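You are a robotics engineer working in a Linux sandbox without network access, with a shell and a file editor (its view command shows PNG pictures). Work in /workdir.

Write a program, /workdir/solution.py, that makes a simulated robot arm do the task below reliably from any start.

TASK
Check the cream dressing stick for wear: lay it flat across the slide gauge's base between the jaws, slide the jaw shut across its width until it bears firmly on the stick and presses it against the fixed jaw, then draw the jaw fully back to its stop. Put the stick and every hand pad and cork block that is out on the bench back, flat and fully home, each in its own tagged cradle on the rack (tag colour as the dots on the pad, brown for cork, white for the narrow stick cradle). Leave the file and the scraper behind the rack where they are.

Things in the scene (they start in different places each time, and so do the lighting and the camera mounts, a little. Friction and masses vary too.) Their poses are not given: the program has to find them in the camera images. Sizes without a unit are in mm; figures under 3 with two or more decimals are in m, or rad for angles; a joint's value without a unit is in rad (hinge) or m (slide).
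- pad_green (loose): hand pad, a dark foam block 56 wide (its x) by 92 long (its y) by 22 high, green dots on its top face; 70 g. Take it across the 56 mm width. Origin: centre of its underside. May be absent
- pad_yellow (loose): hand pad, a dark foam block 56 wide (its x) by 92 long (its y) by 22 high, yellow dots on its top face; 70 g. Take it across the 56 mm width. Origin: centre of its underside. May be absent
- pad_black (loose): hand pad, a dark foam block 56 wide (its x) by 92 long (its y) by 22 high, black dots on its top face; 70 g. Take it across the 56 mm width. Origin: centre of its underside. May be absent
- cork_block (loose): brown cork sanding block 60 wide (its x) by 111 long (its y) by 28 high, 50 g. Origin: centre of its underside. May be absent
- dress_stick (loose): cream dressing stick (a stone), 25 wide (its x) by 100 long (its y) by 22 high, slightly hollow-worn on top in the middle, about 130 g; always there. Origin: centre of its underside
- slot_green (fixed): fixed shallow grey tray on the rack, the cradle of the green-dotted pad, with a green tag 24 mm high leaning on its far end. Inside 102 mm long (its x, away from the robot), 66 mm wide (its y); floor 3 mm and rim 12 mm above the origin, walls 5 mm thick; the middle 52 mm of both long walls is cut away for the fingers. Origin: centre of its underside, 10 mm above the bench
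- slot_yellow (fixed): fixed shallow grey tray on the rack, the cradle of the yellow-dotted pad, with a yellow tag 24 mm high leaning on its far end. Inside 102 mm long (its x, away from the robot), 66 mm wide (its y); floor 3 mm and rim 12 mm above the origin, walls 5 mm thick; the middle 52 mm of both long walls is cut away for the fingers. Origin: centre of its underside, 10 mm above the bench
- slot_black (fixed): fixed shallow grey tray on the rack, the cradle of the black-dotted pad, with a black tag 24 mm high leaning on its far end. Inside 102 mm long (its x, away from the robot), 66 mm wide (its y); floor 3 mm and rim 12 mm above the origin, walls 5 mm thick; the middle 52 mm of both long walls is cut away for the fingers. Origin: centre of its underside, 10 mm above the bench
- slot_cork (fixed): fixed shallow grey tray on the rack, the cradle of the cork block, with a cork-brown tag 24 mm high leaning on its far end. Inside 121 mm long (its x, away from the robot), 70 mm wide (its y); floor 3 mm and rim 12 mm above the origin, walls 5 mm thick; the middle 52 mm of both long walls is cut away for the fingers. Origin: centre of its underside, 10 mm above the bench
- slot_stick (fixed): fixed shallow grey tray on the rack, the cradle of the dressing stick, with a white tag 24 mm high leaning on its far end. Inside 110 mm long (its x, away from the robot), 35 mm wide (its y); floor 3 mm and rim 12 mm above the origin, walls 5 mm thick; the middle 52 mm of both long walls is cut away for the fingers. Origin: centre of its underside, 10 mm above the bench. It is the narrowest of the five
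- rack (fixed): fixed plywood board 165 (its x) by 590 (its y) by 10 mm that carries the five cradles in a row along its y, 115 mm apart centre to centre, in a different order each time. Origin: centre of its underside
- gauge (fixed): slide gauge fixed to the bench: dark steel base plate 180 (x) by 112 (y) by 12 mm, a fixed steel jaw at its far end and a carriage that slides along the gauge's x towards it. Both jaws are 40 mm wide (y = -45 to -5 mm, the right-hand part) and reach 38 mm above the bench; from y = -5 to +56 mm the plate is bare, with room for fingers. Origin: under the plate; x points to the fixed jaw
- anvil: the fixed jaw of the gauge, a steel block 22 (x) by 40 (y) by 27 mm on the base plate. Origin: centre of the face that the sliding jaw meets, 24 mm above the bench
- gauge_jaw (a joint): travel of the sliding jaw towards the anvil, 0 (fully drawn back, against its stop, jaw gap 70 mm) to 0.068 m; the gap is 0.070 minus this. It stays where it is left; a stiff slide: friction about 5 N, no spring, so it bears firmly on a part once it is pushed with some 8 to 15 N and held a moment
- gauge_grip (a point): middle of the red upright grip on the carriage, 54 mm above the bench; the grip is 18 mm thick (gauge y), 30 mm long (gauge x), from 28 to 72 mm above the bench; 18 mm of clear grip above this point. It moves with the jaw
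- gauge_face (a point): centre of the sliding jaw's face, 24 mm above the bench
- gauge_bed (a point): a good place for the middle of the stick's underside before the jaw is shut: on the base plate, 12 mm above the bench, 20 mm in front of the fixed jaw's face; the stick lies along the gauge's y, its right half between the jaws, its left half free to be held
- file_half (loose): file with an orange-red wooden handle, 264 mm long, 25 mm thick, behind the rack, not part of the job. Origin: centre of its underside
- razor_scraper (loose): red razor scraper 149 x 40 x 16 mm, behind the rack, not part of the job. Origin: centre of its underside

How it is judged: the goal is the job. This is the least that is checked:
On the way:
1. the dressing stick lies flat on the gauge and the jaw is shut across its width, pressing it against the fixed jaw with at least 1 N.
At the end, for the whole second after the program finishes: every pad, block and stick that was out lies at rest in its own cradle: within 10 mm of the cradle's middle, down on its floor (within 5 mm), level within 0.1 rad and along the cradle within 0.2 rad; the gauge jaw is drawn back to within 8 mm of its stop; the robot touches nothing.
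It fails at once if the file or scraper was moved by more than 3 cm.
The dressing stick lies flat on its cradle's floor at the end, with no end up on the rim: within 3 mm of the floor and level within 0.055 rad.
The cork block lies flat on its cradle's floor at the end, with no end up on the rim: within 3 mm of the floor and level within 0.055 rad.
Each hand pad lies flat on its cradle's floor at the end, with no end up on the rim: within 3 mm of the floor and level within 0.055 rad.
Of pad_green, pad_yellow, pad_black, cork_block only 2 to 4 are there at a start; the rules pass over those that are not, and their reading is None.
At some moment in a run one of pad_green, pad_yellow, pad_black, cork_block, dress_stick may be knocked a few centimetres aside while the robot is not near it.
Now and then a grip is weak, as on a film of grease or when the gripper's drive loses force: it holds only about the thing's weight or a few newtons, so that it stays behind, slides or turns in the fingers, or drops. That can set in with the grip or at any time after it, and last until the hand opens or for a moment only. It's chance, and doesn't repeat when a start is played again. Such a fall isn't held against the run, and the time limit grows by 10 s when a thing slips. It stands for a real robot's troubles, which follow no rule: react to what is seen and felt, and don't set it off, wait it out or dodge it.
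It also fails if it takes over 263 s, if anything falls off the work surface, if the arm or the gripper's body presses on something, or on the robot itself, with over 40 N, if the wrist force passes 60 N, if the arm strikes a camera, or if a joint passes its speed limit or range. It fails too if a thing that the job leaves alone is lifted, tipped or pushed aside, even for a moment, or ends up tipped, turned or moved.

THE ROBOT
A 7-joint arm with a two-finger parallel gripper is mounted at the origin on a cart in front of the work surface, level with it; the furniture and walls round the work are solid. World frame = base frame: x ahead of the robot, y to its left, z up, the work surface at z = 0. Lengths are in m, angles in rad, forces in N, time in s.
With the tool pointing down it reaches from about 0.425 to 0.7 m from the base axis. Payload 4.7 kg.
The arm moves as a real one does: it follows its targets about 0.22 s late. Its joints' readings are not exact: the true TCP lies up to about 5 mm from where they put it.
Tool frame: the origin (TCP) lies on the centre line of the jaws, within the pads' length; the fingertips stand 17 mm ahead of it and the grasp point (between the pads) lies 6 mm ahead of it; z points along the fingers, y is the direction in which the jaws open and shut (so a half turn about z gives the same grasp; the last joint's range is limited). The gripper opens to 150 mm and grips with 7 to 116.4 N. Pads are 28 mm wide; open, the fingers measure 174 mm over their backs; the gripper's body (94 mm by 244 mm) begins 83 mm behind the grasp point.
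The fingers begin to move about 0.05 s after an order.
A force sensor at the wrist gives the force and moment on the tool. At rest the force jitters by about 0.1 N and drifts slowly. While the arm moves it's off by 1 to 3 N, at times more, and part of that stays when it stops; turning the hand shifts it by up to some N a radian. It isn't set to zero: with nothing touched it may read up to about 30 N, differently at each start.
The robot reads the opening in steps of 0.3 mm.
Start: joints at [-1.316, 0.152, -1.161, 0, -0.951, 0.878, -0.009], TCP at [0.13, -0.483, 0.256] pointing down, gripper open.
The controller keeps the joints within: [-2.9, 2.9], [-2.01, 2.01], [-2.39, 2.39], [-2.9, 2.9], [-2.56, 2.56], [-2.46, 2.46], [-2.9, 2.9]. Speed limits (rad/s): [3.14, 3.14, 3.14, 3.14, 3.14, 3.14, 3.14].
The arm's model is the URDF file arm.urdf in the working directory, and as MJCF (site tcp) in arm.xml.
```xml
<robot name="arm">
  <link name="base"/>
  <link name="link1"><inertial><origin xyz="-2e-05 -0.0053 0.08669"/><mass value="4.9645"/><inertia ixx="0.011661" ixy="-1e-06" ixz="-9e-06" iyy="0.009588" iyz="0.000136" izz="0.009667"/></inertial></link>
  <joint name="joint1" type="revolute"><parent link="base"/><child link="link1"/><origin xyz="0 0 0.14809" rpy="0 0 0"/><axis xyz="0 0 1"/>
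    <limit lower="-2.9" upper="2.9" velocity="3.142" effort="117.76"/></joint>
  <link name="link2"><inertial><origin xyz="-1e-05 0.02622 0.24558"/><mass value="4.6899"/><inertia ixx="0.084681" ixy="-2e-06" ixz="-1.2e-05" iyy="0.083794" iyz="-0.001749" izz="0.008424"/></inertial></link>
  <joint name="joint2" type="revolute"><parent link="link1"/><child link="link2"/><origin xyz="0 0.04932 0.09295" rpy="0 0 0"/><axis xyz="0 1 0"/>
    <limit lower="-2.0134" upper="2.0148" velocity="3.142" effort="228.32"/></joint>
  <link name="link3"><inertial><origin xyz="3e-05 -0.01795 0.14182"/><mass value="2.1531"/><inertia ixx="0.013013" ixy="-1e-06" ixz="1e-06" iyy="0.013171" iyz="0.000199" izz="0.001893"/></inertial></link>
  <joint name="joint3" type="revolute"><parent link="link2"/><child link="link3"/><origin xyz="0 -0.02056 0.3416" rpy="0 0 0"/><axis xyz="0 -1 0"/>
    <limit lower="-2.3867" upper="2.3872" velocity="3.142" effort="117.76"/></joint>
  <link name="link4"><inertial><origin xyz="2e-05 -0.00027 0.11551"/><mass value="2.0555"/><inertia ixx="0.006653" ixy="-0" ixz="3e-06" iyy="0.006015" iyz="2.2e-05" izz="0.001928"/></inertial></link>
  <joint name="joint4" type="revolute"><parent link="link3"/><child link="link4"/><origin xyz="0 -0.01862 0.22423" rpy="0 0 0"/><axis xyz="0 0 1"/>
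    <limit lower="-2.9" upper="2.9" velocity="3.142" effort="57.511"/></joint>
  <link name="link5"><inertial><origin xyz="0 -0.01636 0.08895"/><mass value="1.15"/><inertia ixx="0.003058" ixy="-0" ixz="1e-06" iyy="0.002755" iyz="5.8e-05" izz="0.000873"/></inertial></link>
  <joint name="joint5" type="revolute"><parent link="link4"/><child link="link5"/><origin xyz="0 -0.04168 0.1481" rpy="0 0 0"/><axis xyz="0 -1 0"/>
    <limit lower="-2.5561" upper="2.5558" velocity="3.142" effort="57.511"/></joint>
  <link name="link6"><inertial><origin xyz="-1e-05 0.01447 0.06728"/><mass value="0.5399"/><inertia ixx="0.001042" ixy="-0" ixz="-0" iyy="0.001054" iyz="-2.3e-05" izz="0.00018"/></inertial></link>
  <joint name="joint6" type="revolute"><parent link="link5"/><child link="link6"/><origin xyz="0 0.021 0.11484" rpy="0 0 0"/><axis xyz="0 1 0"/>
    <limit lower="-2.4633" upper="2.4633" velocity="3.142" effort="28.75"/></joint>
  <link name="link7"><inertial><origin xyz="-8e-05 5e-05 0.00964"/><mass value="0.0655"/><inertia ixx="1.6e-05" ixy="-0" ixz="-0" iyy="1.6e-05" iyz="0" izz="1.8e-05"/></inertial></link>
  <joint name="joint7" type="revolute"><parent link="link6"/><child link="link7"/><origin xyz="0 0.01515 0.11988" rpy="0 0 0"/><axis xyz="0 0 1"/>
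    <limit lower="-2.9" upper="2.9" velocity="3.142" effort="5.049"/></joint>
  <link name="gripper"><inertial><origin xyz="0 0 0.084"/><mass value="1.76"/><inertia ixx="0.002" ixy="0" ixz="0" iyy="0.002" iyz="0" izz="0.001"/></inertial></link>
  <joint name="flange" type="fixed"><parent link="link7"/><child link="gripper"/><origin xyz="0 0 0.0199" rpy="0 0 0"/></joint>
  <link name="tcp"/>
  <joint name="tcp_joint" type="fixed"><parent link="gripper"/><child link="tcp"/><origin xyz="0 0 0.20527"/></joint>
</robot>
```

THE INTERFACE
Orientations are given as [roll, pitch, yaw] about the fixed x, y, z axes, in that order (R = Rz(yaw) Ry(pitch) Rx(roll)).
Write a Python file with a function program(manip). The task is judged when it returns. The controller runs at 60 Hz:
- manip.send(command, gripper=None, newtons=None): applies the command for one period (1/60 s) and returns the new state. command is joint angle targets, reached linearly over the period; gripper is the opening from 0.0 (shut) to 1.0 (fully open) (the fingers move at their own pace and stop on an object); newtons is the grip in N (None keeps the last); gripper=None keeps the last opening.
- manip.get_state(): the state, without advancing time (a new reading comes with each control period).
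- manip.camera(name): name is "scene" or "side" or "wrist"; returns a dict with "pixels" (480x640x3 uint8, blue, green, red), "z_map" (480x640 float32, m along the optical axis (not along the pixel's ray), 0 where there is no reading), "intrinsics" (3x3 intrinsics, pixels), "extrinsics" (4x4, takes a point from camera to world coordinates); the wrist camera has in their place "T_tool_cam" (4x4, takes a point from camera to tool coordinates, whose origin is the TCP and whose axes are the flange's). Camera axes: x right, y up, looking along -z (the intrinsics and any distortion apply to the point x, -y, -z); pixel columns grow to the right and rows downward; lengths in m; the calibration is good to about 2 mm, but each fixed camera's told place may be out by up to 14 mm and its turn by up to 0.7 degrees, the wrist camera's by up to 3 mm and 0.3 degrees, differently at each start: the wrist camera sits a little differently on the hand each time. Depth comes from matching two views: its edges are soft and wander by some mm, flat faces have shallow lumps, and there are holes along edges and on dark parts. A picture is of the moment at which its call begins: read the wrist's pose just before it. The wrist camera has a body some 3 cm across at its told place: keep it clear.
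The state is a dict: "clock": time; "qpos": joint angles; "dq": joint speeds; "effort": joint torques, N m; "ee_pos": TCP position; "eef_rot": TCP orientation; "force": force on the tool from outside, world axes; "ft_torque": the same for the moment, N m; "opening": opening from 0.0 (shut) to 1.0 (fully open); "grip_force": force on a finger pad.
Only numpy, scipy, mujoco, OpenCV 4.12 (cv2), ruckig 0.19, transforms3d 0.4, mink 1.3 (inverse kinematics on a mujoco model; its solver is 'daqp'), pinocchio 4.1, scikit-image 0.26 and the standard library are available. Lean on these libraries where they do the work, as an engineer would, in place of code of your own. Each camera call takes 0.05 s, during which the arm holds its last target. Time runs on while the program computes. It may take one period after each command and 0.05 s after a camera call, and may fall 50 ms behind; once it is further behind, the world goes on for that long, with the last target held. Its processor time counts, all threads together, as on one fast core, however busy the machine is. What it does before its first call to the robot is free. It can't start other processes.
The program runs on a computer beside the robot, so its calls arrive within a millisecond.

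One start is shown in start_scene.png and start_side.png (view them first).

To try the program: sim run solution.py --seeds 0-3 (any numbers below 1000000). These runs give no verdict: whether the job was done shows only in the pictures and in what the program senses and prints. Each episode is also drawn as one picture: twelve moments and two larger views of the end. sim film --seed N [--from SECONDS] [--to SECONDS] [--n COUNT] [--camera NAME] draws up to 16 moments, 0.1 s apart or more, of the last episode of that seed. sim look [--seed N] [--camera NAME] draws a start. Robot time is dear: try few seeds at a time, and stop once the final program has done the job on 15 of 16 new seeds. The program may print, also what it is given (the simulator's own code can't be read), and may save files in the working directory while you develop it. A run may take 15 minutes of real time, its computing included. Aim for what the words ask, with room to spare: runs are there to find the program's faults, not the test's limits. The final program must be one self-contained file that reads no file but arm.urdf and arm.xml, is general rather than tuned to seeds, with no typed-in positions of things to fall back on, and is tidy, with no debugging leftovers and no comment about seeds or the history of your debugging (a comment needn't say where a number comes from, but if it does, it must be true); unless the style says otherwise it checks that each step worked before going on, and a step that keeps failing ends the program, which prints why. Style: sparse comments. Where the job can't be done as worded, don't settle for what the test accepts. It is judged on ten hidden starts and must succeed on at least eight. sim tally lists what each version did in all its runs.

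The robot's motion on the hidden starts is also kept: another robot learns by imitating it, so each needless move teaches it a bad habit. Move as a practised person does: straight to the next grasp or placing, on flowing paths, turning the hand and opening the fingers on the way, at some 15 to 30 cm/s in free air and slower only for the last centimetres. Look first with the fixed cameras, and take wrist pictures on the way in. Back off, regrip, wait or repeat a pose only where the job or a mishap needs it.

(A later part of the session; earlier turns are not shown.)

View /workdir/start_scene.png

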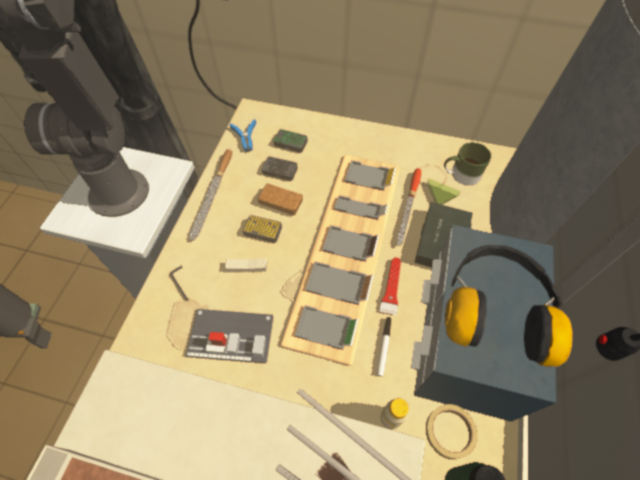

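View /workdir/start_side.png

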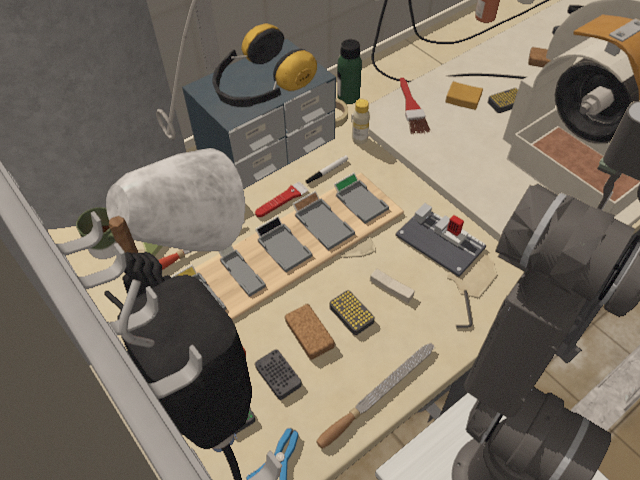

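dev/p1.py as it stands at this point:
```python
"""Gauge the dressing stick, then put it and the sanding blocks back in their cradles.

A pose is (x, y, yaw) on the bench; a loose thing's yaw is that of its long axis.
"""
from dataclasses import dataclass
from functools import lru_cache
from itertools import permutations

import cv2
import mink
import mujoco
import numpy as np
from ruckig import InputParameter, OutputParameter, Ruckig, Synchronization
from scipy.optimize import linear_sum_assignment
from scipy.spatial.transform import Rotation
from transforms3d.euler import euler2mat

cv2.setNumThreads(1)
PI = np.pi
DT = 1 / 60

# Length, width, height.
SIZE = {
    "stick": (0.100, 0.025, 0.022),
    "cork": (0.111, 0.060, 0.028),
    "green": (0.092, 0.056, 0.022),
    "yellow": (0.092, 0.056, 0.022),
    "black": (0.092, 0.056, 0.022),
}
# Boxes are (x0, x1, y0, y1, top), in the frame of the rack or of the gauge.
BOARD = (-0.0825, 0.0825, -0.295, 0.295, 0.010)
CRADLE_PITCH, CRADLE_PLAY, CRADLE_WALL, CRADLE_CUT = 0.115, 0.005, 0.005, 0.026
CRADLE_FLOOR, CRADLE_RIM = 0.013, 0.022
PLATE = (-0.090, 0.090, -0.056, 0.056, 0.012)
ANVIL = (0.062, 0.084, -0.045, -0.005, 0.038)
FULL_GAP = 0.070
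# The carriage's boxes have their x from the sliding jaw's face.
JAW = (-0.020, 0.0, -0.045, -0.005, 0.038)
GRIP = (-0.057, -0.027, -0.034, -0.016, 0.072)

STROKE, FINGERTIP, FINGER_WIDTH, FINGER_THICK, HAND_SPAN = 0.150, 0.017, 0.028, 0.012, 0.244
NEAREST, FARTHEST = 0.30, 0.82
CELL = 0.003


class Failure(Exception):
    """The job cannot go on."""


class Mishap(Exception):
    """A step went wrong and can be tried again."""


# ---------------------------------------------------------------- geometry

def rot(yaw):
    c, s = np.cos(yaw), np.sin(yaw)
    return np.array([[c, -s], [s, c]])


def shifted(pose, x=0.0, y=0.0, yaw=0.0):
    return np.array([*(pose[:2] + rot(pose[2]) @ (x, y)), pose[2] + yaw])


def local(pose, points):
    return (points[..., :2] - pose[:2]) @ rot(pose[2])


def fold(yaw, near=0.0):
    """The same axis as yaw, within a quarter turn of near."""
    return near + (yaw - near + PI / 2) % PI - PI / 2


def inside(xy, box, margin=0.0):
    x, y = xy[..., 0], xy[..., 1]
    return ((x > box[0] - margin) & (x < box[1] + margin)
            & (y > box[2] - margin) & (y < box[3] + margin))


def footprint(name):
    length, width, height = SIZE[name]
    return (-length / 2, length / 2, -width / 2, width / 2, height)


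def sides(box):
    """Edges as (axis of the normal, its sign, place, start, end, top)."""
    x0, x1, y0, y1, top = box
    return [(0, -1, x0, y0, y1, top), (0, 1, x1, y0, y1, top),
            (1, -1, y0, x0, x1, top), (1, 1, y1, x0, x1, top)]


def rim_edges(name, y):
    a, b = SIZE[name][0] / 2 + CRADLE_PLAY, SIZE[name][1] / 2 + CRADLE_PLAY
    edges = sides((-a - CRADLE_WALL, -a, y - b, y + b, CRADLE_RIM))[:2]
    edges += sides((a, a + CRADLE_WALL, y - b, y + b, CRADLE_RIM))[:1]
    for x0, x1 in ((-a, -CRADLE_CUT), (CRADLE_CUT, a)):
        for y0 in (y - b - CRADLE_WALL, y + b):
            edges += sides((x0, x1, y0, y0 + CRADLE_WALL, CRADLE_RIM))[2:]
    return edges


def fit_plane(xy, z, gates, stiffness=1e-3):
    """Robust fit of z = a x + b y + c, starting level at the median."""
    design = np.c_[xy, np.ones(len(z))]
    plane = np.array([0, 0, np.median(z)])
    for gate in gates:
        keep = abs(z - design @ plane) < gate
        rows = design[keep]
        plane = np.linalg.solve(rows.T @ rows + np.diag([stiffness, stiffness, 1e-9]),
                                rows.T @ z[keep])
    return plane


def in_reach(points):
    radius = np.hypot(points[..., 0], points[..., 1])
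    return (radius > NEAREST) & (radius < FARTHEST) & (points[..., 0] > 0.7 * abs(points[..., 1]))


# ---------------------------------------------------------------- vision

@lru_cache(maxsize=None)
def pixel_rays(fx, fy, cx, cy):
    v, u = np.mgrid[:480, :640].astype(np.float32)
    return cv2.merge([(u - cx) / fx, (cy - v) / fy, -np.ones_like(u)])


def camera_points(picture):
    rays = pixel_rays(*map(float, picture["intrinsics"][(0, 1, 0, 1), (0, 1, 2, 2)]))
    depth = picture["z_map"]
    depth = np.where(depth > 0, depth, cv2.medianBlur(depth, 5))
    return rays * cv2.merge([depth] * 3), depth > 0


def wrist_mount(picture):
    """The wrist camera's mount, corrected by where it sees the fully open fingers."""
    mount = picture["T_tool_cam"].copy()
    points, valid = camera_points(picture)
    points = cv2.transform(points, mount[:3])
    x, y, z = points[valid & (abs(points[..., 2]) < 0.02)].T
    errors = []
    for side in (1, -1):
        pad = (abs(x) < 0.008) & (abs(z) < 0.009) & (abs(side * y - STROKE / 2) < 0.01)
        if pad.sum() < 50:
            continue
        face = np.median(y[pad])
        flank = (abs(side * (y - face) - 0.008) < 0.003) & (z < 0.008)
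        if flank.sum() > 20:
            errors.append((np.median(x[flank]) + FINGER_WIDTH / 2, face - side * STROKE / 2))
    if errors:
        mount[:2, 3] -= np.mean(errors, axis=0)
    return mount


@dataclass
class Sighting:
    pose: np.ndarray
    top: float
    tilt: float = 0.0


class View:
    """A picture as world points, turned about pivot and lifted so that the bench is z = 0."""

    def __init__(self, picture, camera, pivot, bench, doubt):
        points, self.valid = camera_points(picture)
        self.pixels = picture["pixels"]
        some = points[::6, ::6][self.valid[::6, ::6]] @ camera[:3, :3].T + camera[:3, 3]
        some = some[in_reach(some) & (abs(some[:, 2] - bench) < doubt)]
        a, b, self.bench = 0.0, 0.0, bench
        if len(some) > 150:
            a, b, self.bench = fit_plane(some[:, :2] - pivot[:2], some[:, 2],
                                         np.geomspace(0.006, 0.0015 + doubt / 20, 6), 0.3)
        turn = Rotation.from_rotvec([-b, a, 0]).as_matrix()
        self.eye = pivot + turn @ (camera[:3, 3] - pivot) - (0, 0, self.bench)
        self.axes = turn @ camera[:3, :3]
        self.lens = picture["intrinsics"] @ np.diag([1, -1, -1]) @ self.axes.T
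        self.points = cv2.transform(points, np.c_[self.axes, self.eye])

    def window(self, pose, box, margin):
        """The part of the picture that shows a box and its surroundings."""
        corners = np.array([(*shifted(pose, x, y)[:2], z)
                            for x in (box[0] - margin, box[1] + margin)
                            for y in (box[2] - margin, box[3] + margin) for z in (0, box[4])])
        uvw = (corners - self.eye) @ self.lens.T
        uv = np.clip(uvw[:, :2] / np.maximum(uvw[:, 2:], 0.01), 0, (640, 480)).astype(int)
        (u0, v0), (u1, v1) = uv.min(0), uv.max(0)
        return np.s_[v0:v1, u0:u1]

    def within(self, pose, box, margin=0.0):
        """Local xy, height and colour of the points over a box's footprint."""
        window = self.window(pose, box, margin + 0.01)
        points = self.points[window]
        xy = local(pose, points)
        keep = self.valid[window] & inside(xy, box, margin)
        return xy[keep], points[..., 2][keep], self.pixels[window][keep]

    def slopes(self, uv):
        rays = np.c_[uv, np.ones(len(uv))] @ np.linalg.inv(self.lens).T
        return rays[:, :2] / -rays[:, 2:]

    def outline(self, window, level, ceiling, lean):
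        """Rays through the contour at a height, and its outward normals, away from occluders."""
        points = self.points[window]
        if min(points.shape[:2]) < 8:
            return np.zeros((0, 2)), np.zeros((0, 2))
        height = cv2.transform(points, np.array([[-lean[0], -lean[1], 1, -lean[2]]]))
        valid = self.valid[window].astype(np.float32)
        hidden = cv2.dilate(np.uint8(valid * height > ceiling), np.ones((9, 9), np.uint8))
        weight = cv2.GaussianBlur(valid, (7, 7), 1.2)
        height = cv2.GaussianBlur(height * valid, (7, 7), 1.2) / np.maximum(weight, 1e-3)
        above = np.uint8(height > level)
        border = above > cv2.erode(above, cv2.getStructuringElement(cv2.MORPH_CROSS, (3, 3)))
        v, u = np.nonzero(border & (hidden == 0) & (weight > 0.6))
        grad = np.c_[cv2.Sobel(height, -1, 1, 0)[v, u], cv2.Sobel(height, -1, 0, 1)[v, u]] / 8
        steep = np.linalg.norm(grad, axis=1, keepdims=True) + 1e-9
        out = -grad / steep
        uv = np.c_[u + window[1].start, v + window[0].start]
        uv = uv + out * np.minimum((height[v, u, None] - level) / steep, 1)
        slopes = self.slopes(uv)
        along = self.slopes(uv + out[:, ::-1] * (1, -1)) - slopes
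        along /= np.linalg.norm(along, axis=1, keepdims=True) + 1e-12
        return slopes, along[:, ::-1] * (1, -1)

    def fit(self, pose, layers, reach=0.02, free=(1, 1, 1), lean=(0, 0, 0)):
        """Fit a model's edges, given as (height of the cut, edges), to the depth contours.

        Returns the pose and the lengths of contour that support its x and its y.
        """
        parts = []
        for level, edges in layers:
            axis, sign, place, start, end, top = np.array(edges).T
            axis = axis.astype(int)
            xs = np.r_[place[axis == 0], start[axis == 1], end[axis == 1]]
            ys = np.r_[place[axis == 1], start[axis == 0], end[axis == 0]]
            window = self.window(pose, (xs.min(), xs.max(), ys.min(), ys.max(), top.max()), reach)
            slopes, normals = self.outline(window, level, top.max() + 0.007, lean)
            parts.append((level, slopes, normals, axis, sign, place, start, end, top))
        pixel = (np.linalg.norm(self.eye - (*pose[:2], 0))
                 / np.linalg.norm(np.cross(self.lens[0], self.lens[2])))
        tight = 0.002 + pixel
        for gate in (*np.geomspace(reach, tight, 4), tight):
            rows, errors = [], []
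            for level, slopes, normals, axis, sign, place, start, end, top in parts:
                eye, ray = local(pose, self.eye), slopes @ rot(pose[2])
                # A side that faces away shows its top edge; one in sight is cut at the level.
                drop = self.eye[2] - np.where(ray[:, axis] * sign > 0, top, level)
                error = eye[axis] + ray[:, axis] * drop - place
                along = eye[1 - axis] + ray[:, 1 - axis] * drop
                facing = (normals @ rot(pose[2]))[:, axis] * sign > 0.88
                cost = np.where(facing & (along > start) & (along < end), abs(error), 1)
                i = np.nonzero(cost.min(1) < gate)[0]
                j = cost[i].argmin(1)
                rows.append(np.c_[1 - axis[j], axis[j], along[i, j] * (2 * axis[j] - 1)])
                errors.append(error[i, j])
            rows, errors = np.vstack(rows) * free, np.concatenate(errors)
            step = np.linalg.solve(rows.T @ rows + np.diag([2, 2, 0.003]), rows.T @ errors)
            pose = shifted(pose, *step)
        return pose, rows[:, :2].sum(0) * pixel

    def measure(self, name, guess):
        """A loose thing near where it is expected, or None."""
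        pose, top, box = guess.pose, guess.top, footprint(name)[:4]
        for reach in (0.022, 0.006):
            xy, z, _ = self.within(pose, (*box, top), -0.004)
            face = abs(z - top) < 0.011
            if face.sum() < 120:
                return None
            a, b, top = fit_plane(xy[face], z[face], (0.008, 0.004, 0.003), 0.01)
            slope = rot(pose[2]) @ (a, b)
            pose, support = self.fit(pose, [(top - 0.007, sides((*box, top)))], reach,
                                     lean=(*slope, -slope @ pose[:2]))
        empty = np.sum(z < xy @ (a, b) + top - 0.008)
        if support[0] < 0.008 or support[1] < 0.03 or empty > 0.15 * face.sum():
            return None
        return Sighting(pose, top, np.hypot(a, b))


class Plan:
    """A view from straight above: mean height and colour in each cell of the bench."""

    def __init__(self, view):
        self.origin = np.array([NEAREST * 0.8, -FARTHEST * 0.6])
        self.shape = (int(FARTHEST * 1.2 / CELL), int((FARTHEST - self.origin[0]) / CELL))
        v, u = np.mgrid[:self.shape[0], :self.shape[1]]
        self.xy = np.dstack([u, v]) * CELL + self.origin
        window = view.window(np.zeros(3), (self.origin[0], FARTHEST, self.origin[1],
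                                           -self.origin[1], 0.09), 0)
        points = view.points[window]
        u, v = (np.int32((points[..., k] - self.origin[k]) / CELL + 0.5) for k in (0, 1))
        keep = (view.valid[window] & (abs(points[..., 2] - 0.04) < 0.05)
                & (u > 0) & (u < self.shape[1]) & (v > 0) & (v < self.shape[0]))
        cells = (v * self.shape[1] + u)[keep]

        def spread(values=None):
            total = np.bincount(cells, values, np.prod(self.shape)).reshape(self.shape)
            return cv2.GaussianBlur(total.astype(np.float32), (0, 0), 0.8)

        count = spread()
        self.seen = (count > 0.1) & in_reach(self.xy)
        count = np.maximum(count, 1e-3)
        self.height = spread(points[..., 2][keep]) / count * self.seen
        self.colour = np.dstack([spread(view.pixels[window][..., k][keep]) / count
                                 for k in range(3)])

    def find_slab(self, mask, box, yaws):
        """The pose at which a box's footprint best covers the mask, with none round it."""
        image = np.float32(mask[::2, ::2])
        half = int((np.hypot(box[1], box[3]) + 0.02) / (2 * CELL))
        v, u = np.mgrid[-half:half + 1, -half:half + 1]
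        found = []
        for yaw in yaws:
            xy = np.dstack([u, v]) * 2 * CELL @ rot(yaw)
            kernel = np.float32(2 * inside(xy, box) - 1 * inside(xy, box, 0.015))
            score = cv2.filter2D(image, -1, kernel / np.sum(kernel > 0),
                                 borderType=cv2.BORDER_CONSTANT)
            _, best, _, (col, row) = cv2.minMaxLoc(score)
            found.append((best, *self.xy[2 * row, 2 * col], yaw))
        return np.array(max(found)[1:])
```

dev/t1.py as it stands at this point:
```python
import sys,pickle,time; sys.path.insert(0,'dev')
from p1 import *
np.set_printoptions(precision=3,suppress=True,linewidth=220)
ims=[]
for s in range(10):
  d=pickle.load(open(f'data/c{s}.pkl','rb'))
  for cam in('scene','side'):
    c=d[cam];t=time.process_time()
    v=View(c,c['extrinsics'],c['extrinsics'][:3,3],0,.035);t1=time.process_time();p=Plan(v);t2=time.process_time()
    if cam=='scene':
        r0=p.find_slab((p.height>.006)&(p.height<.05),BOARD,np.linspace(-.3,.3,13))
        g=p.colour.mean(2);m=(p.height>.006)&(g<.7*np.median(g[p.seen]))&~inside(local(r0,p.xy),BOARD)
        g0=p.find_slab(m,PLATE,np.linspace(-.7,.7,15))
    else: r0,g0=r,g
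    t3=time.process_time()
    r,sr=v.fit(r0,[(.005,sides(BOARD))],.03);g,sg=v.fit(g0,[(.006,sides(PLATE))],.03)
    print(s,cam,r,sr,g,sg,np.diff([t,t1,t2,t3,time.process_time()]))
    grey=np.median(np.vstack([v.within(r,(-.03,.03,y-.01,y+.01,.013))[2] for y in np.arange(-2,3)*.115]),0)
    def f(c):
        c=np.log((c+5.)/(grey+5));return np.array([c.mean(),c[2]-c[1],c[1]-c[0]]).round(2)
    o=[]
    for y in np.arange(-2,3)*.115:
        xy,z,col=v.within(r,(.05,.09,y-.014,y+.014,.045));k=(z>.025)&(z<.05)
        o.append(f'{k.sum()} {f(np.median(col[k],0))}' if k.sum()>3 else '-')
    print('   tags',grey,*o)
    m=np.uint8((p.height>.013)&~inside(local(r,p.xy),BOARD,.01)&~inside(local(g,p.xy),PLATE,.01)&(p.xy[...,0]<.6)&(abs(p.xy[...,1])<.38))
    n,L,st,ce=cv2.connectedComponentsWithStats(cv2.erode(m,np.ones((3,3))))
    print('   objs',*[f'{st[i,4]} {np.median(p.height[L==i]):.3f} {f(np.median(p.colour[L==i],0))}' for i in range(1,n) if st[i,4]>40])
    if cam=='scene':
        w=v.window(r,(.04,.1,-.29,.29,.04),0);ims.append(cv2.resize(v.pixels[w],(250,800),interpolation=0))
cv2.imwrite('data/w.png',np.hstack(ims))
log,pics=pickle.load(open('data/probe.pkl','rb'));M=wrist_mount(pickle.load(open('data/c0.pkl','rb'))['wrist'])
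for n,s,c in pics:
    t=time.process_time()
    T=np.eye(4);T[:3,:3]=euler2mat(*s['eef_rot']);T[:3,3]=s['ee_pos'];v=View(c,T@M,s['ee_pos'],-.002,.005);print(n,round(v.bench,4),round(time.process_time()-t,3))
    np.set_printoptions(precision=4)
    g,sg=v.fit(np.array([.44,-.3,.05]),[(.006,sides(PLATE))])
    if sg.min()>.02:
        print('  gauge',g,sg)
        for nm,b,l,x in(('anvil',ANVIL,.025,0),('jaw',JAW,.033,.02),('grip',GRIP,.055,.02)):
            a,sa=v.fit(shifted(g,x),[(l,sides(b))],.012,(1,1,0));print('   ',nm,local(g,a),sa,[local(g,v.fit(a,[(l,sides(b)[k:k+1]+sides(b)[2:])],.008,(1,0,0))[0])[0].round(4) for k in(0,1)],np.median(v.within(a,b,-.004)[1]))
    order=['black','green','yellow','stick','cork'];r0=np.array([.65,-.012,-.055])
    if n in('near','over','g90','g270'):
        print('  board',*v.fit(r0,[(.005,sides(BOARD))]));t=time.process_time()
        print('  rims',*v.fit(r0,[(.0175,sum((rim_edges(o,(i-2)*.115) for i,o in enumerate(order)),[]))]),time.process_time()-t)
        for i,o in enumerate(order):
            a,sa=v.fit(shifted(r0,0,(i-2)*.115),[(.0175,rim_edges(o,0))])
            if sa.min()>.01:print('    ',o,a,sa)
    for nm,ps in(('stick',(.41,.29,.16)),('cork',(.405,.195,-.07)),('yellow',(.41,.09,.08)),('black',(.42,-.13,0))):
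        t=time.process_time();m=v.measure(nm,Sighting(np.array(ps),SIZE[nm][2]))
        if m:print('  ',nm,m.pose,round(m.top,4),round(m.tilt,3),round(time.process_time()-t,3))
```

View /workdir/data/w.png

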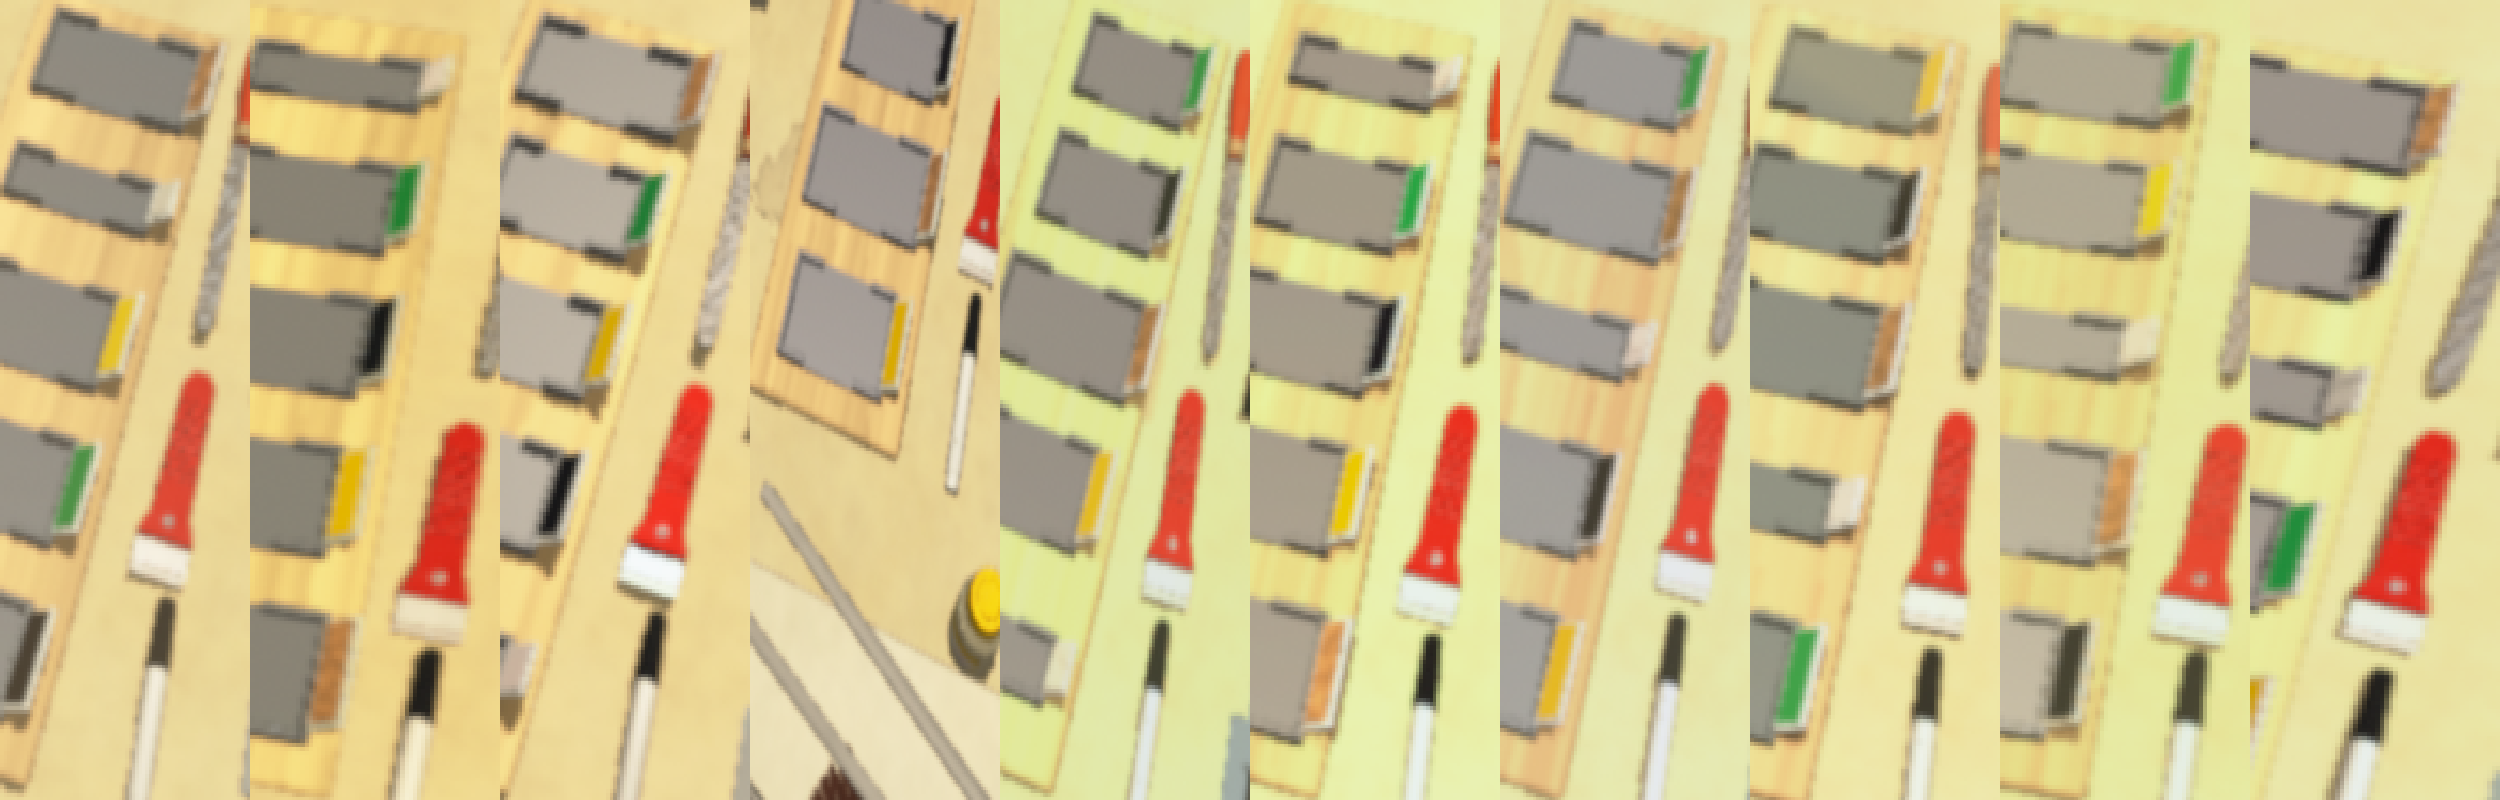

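```bash
cd /workdir; python3 - <<'E'
s=open('dev/p1.py').read()
s=s.replace('''def fit_plane(xy, z, gates, stiffness=1e-3):
    """Robust fit of z = a x + b y + c, starting level at the median."""
    design = np.c_[xy, np.ones(len(z))]
    plane = np.array([0, 0, np.median(z)])
    for gate in gates:
        keep = abs(z - design @ plane) < gate
''','''def fit_plane(xy, z, start, gates, stiffness):
    """Fit z = a x + b y + c to the points within each (below, above) gate in turn."""
    design = np.c_[xy, np.ones(len(z))]
    plane = np.array([0, 0, start])
    for below, above in gates:
        error = z - design @ plane
        keep = (error > -below) & (error < above)
''')
s=s.replace('''            a, b, self.bench = fit_plane(some[:, :2] - pivot[:2], some[:, 2],
                                         np.geomspace(0.006, 0.0015 + doubt / 20, 6), 0.3)
''','''            gates = [(doubt, 0.003)] * 6 + [(0.0035, 0.0035)] * 2
            a, b, self.bench = fit_plane(some[:, :2] - pivot[:2], some[:, 2],
                                         np.percentile(some[:, 2], 20), gates, 0.3)
''')
s=s.replace("fit_plane(xy[face], z[face], (0.008, 0.004, 0.003), 0.01)","fit_plane(xy[face], z[face], np.median(z[face]),\n                                  [(g, g) for g in (0.008, 0.004, 0.003)], 0.01)")
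s=s.replace('''cv2.filter2D(image, -1, kernel / np.sum(kernel > 0),
                                 borderType=cv2.BORDER_CONSTANT)''','''fftconvolve(image, kernel, "same") / np.sum(kernel > 0)''')
s=s.replace("from scipy.spatial.tr","from scipy.signal import fftconvolve\nfrom scipy.spatial.tr")
open('dev/p1.py','w').write(s)
t=open('dev/t1.py').read()
t=t[:t.index("    g,sg=v.fit(np.array([.44")]+'''
    r0=np.array([.6545,-.0125,-.056]);g0=np.array([.4457,-.304,.056])
    print('   ',{k:round(float(np.median(v.within(p,b)[1]))*1e3,1) for k,(p,b) in dict(board=(r0,(-.07,.07,.045,.08,.01)),floor=(r0,(-.04,.04,.105,.125,.013)),floorb=(r0,(-.04,.04,-.25,-.21,.013)),rim=(r0,(-.0585,-.0565,.105,.125,.022)),plate=(g0,(-.07,.07,.01,.04,.012))).items()})
'''
open('dev/t1.py','w').write(t)
E
OMP_NUM_THREADS=1 OPENBLAS_NUM_THREADS=1 python3 -W ignore dev/t1.py
```

```text
0 scene [ 0.658 -0.018 -0.061] [0.366 0.159] [ 0.445 -0.308  0.037] [0.109 0.126] [0.113 0.013 0.038 0.005]
   tags [133. 144. 150.] 124 [-0.25  0.02  0.04] 92 [-0.16 -0.27  0.28] 67 [0.06 0.11 0.82] 56 [0.3  0.02 0.09] 59 [-0.02  0.19  0.16]
   objs 539 0.024 [-0.38  0.04  0.08] 542 0.023 [-0.18  0.12  0.58] 805 0.030 [-0.13  0.29  0.43] 47 0.023 [-0.16  0.26  0.34] 103 0.018 [-0.02 -0.34 -0.21] 191 0.020 [0.38 0.02 0.13]
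0 side [ 0.662 -0.022 -0.058] [0.264 0.014] [ 0.454 -0.305  0.098] [0.071 0.048] [0.093 0.008 0.    0.005]
   tags [123. 127. 128.] 80 [0.1  0.02 0.03] 104 [-0.35 -0.74  0.52] 97 [0.15 0.11 0.7 ] 58 [0.35 0.02 0.06] 100 [-0.06  0.22  0.24]
   objs 504 0.020 [-0.49  0.04  0.  ] 506 0.024 [-0.11  0.12  0.43] 78 0.025 [-0.11  0.25  0.27] 709 0.030 [-0.06  0.26  0.32] 58 0.018 [ 0.17 -0.18 -0.13]
1 scene [0.662 0.01  0.046] [0.355 0.165] [ 0.444 -0.336  0.184] [0.087 0.151] [0.032 0.009 0.035 0.005]
   tags [116. 131. 137.] 88 [-0.06  0.31  0.44] 90 [-0.05  0.17  1.26] 69 [-0.41 -0.    0.09] 61 [-0.37 -0.62  0.5 ] 38 [0.41 0.05 0.07]
   objs 468 0.023 [-0.43 -0.29  0.28] 532 0.022 [-0.51  0.04  0.02] 54 0.022 [-0.18  0.34  0.43] 44 0.016 [ 0.06 -0.34 -0.18] 269 0.022 [0.45 0.04 0.17]
1 side [ 0.662 -0.003  0.048] [0.226 0.009] [ 0.438 -0.335  0.169] [0.027 0.065] [0.006 0.011 0.    0.005]
   tags [130. 136. 142.] 118 [0.02 0.2  0.28] 95 [0.11 0.1  0.67] 75 [-1.35  0.04 -0.1 ] - 18 [0.34 0.01 0.04]
   objs 519 0.023 [-0.39 -0.24  0.23] 453 0.022 [-0.53  0.03  0.02] 55 0.022 [-0.15  0.24  0.29] 216 0.020 [-0.01 -0.43 -0.14]
2 scene [ 0.648 -0.008 -0.045] [0.374 0.175] [ 0.436 -0.309 -0.166] [0.06  0.129] [0.007 0.007 0.036 0.005]
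   tags [161. 175. 185.] 109 [0.03 0.06 0.05] 74 [-0.99 -0.01  0.  ] 82 [-0.26  0.17  0.83] 73 [-0.35 -0.29  0.22] 48 [-0.01  0.07  0.13]
   objs 737 0.030 [-0.39  0.33  0.51] 485 0.022 [-0.78  0.01 -0.  ] 194 0.021 [0.2  0.01 0.12] 464 0.022 [-0.52  0.12  0.73] 147 0.019 [-0.27 -0.4  -0.24] 510 0.020 [-0.71 -0.3   0.24]
2 side [ 0.664 -0.008 -0.039] [0.206 0.023] [ 0.439 -0.306 -0.073] [0.031 0.031] [0.005 0.01  0.    0.006]
   tags [130. 135. 139.] 100 [0.34 0.04 0.02] 94 [-1.36  0.   -0.09] 123 [0.11 0.1  0.67] - 138 [0.03 0.2  0.27]
   objs 778 0.029 [-0.07  0.23  0.32] 516 0.023 [-0.46  0.02  0.  ] 204 0.020 [0.36 0.03 0.07] 80 0.024 [-0.14  0.23  0.27] 460 0.022 [-0.13  0.09  0.41] 143 0.019 [ 0.04 -0.33 -0.14]
3 scene [ 0.646 -0.007  0.015] [0.352 0.108] [ 0.425 -0.306 -0.2  ] [0.05  0.115] [0.006 0.008 0.033 0.005]
   tags [143. 149. 156.] 110 [-0.11  0.17  0.92] 73 [-0.2   0.25  0.3 ] 92 [-0.33 -0.01  0.05] 51 [ 0.32 -0.02  0.1 ] 44 [-0.18 -0.46  0.42]
   objs 512 0.025 [-0.58 -0.31  0.28] 214 0.020 [0.31 0.02 0.16] 799 0.028 [-0.28  0.31  0.53] 526 0.024 [-0.4   0.11  0.75] 47 0.018 [-0.05 -0.19 -0.09]
3 side [ 0.652 -0.009 -0.004] [0.119 0.002] [ 0.423 -0.315 -0.323] [0.05  0.029] [0.006 0.008 0.    0.005]
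   tags [130. 132. 139.] 84 [-0.01  0.11  0.72] 103 [-0.12  0.22  0.28] 77 [-1.16  0.02 -0.06] 121 [ 0.36 -0.02  0.05] 64 [-0.33 -0.77  0.53]
   objs 534 0.025 [-0.46 -0.27  0.23] 192 0.021 [0.31 0.02 0.09] 92 0.024 [-0.19  0.23  0.29] 731 0.029 [-0.14  0.23  0.35] 114 0.018 [-0.07 -0.56 -0.18] 55 0.039 [0.3  0.04 0.18]
4 scene [ 0.654 -0.004 -0.043] [0.313 0.098] [ 0.437 -0.305 -0.096] [0.111 0.142] [0.012 0.008 0.034 0.006]
   tags [134. 145. 153.] 101 [ 0.36 -0.03  0.1 ] 86 [0.09 0.09 0.67] 67 [-0.13  0.22  0.33] 61 [-0.42 -0.02  0.06] 42 [ 0.05 -0.24  0.21]
   objs 228 0.021 [ 0.4  -0.08  0.11] 760 0.030 [-0.08  0.29  0.49] 462 0.022 [-0.37 -0.23  0.28] 505 0.023 [-0.19  0.06  0.62] 543 0.022 [-0.43 -0.01  0.09]
4 side [ 0.663 -0.012 -0.064] [0.16  0.038] [ 0.436 -0.31  -0.14 ] [0.079 0.067] [0.005 0.008 0.    0.005]
   tags [124. 130. 135.] 88 [ 0.37 -0.06  0.04] 104 [0.1  0.04 0.65] 105 [-0.01  0.19  0.26] - 89 [-0.29 -0.63  0.48]
   objs 259 0.022 [ 0.34 -0.05  0.09] 745 0.030 [-0.02  0.21  0.31] 552 0.024 [-0.24 -0.19  0.21] 503 0.024 [-0.1   0.03  0.4 ] 49 0.022 [-0.06  0.19  0.26] 118 0.020 [ 0.14 -0.23 -0.06]
5 scene [ 0.659  0.011 -0.024] [0.326 0.184] [ 0.444 -0.308  0.083] [0.075 0.172] [0.038 0.008 0.035 0.006]
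   tags [139. 158. 168.] 139 [0.05 0.22 0.19] 76 [-0.07  0.08  1.01] 81 [-0.5  -0.08 -0.04] 43 [-0.03 -0.33  0.25] 38 [ 0.27 -0.01  0.03]
   objs 242 0.023 [ 0.36 -0.09  0.05] 520 0.023 [-0.58  0.02 -0.01] 46 0.026 [-0.24  0.32  0.41] 560 0.023 [-0.5  -0.3   0.25]
5 side [ 0.652  0.005 -0.034] [0.223 0.009] [ 0.442 -0.309  0.193] [0.068 0.059] [0.005 0.009 0.    0.005]
   tags [132. 142. 151.] 91 [0.07 0.16 0.25] 125 [0.04 0.03 0.67] 114 [-1.34  0.04 -0.08] - 152 [ 0.29 -0.03  0.01]
   objs 219 0.021 [ 0.32 -0.08  0.06] 501 0.023 [-0.52  0.03  0.  ] 53 0.026 [-0.14  0.2   0.25] 59 0.020 [-0.05 -0.52 -0.15]
6 scene [ 0.654 -0.006 -0.007] [0.355 0.144] [ 0.439 -0.315 -0.044] [0.077 0.125] [0.006 0.009 0.036 0.005]
   tags [153. 160. 163.] 113 [-0.01  0.17  0.68] 81 [-0.51  0.04  0.05] 64 [0.25 0.04 0.06] 69 [-0.14  0.19  0.21] 54 [-0.3  -0.39  0.37]
   objs 491 0.023 [-0.49 -0.24  0.26] 198 0.020 [ 0.32 -0.03  0.1 ] 532 0.024 [-0.28  0.12  0.62] 110 0.017 [-0.08 -0.42 -0.21]
6 side [ 0.653 -0.008 -0.031] [0.205 0.019] [ 0.446 -0.309  0.001] [0.002 0.051] [0.006 0.01  0.    0.005]
   tags [141. 139. 141.] 105 [0.02 0.07 0.75] 108 [-1.2   0.06 -0.03] 62 [ 0.31 -0.01  0.05] 39 [-0.1   0.21  0.35] 148 [-0.38 -0.75  0.54]
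   objs 433 0.022 [-0.43 -0.25  0.24] 213 0.021 [ 0.3  -0.02  0.1 ] 518 0.023 [-0.2   0.07  0.47] 74 0.024 [-0.17  0.25  0.31] 48 0.018 [-0.09 -0.53 -0.2 ] 72 0.019 [ 0.02 -0.38 -0.15] 55 0.039 [ 0.29 -0.03  0.16]
7 scene [ 0.653  0.017 -0.035] [0.38  0.173] [ 0.429 -0.298 -0.044] [0.069 0.092] [0.006 0.008 0.034 0.005]
   tags [131.  147.5 146. ] 83 [-0.06 -0.41  0.33] 90 [0.41 0.05 0.  ] 61 [-0.    0.28  0.23] 61 [-0.5   0.06  0.01] 43 [0.25 0.15 0.27]
   objs 524 0.024 [-0.4   0.07  0.04] 471 0.023 [-0.17  0.16  0.6 ] 53 0.024 [-0.18  0.33  0.34] 97 0.017 [ 0.14 -0.23 -0.18] 197 0.019 [0.42 0.03 0.07]
7 side [ 0.663  0.017 -0.039] [0.261 0.011] [ 0.444 -0.3    0.009] [0.044 0.084] [0.006 0.009 0.    0.006]
   tags [140. 146. 146.] 109 [-0.14 -0.43  0.4 ] 113 [0.36 0.04 0.02] 129 [0.   0.2  0.25] 134 [-1.23 -0.01 -0.05] 73 [0.1  0.11 0.66]
   objs 511 0.022 [-0.28  0.05  0.07] 459 0.021 [-0.12  0.1   0.4 ] 84 0.025 [-0.11  0.25  0.26] 103 0.020 [0.36 0.02 0.06]
8 scene [0.661 0.019 0.033] [0.305 0.156] [ 0.442 -0.312  0.004] [0.098 0.184] [0.027 0.008 0.036 0.005]
   tags [155. 178. 187.] 93 [-0.42 -0.02  0.05] 72 [-0.18  0.24  0.34] 83 [ 0.18 -0.01  0.06] 70 [-0.03  0.03  0.62] 56 [-0.34 -0.47  0.38]
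   objs 525 0.022 [-0.34  0.08  0.59] 195 0.020 [ 0.22 -0.07  0.09] 87 0.022 [-0.3   0.29  0.37] 489 0.021 [-0.6   0.01  0.08] 66 0.017 [-0.15 -0.36 -0.21] 503 0.023 [-0.55 -0.21  0.25]
8 side [ 0.653 -0.003  0.031] [0.224 0.018] [ 0.431 -0.326 -0.014] [0.043 0.071] [0.005 0.008 0.    0.005]
   tags [144. 156. 161.] 89 [-0.74  0.02  0.12] 110 [-0.03  0.17  0.23] 75 [ 0.26 -0.04  0.02] - -
   objs 533 0.025 [-0.16  0.04  0.35] 228 0.020 [ 0.24 -0.04  0.06] 452 0.022 [-0.46  0.02  0.06] 46 0.018 [-0.13 -0.43 -0.19] 131 0.024 [-0.03 -0.35 -0.17]
9 scene [ 0.65  -0.011  0.031] [0.382 0.129] [ 0.434 -0.316 -0.155] [0.092 0.202] [0.006 0.008 0.037 0.005]
   tags [145. 155. 165.] 127 [-0.2   0.18  0.82] 86 [-0.58 -0.89  0.6 ] 96 [0.08 0.01 0.06] 66 [-0.87 -0.   -0.  ] 48 [-0.17  0.26  0.35]
   objs 483 0.024 [-0.64 -0.   -0.  ] 455 0.022 [-0.35  0.11  0.73] 485 0.022 [-0.55 -0.33  0.26] 242 0.021 [ 0.33 -0.04  0.11] 225 0.020 [-0.04 -0.4  -0.2 ] 718 0.028 [-0.24  0.32  0.52]
9 side [ 0.667 -0.009  0.04 ] [0.333 0.039] [ 0.453 -0.309 -0.164] [0.076 0.045] [0.005 0.009 0.    0.005]
   tags [154. 163. 170.] 86 [-0.11  0.11  0.57] 112 [-0.34 -0.48  0.4 ] 87 [0.1  0.01 0.02] 75 [-0.89  0.03  0.08] 127 [-0.1   0.16  0.22]
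   objs 517 0.024 [-0.42  0.01  0.05] 518 0.024 [-0.19  0.05  0.35] 451 0.023 [-0.34 -0.17  0.18] 85 0.022 [-0.19  0.17  0.23] 192 0.022 [ 0.24 -0.03  0.05] 83 0.030 [-0.17  0.19  0.28] 72 0.019 [ 0.02 -0.31 -0.16]
gauge -0.0041 0.007
    {'board': nan, 'floor': nan, 'floorb': nan, 'rim': nan, 'plate': 15.7}
moving -0.0035 0.007
    {'board': 12.2, 'floor': nan, 'floorb': 16.3, 'rim': nan, 'plate': 15.5}
stick -0.0023 0.006
    {'board': nan, 'floor': nan, 'floorb': nan, 'rim': nan, 'plate': nan}
pad -0.0031 0.006
    {'board': nan, 'floor': nan, 'floorb': nan, 'rim': nan, 'plate': nan}
padlow -0.0029 0.007
    {'board': nan, 'floor': nan, 'floorb': nan, 'rim': nan, 'plate': nan}
at -0.003 0.007
    {'board': nan, 'floor': nan, 'floorb': nan, 'rim': nan, 'plate': nan}
held -0.0029 0.007
    {'board': nan, 'floor': nan, 'floorb': nan, 'rim': nan, 'plate': nan}
up -0.003 0.006
    {'board': nan, 'floor': nan, 'floorb': nan, 'rim': nan, 'plate': nan}
moving -0.003 0.007
    {'board': nan, 'floor': nan, 'floorb': nan, 'rim': nan, 'plate': nan}
near -0.0025 0.007
    {'board': 12.7, 'floor': 15.8, 'floorb': nan, 'rim': 23.7, 'plate': nan}
over -0.0032 0.006
    {'board': 13.0, 'floor': 15.9, 'floorb': nan, 'rim': 25.0, 'plate': nan}
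g90 -0.0035 0.006
    {'board': nan, 'floor': nan, 'floorb': 15.9, 'rim': nan, 'plate': 15.4}
g270 -0.0036 0.006
    {'board': nan, 'floor': nan, 'floorb': 16.0, 'rim': nan, 'plate': 15.6}
```

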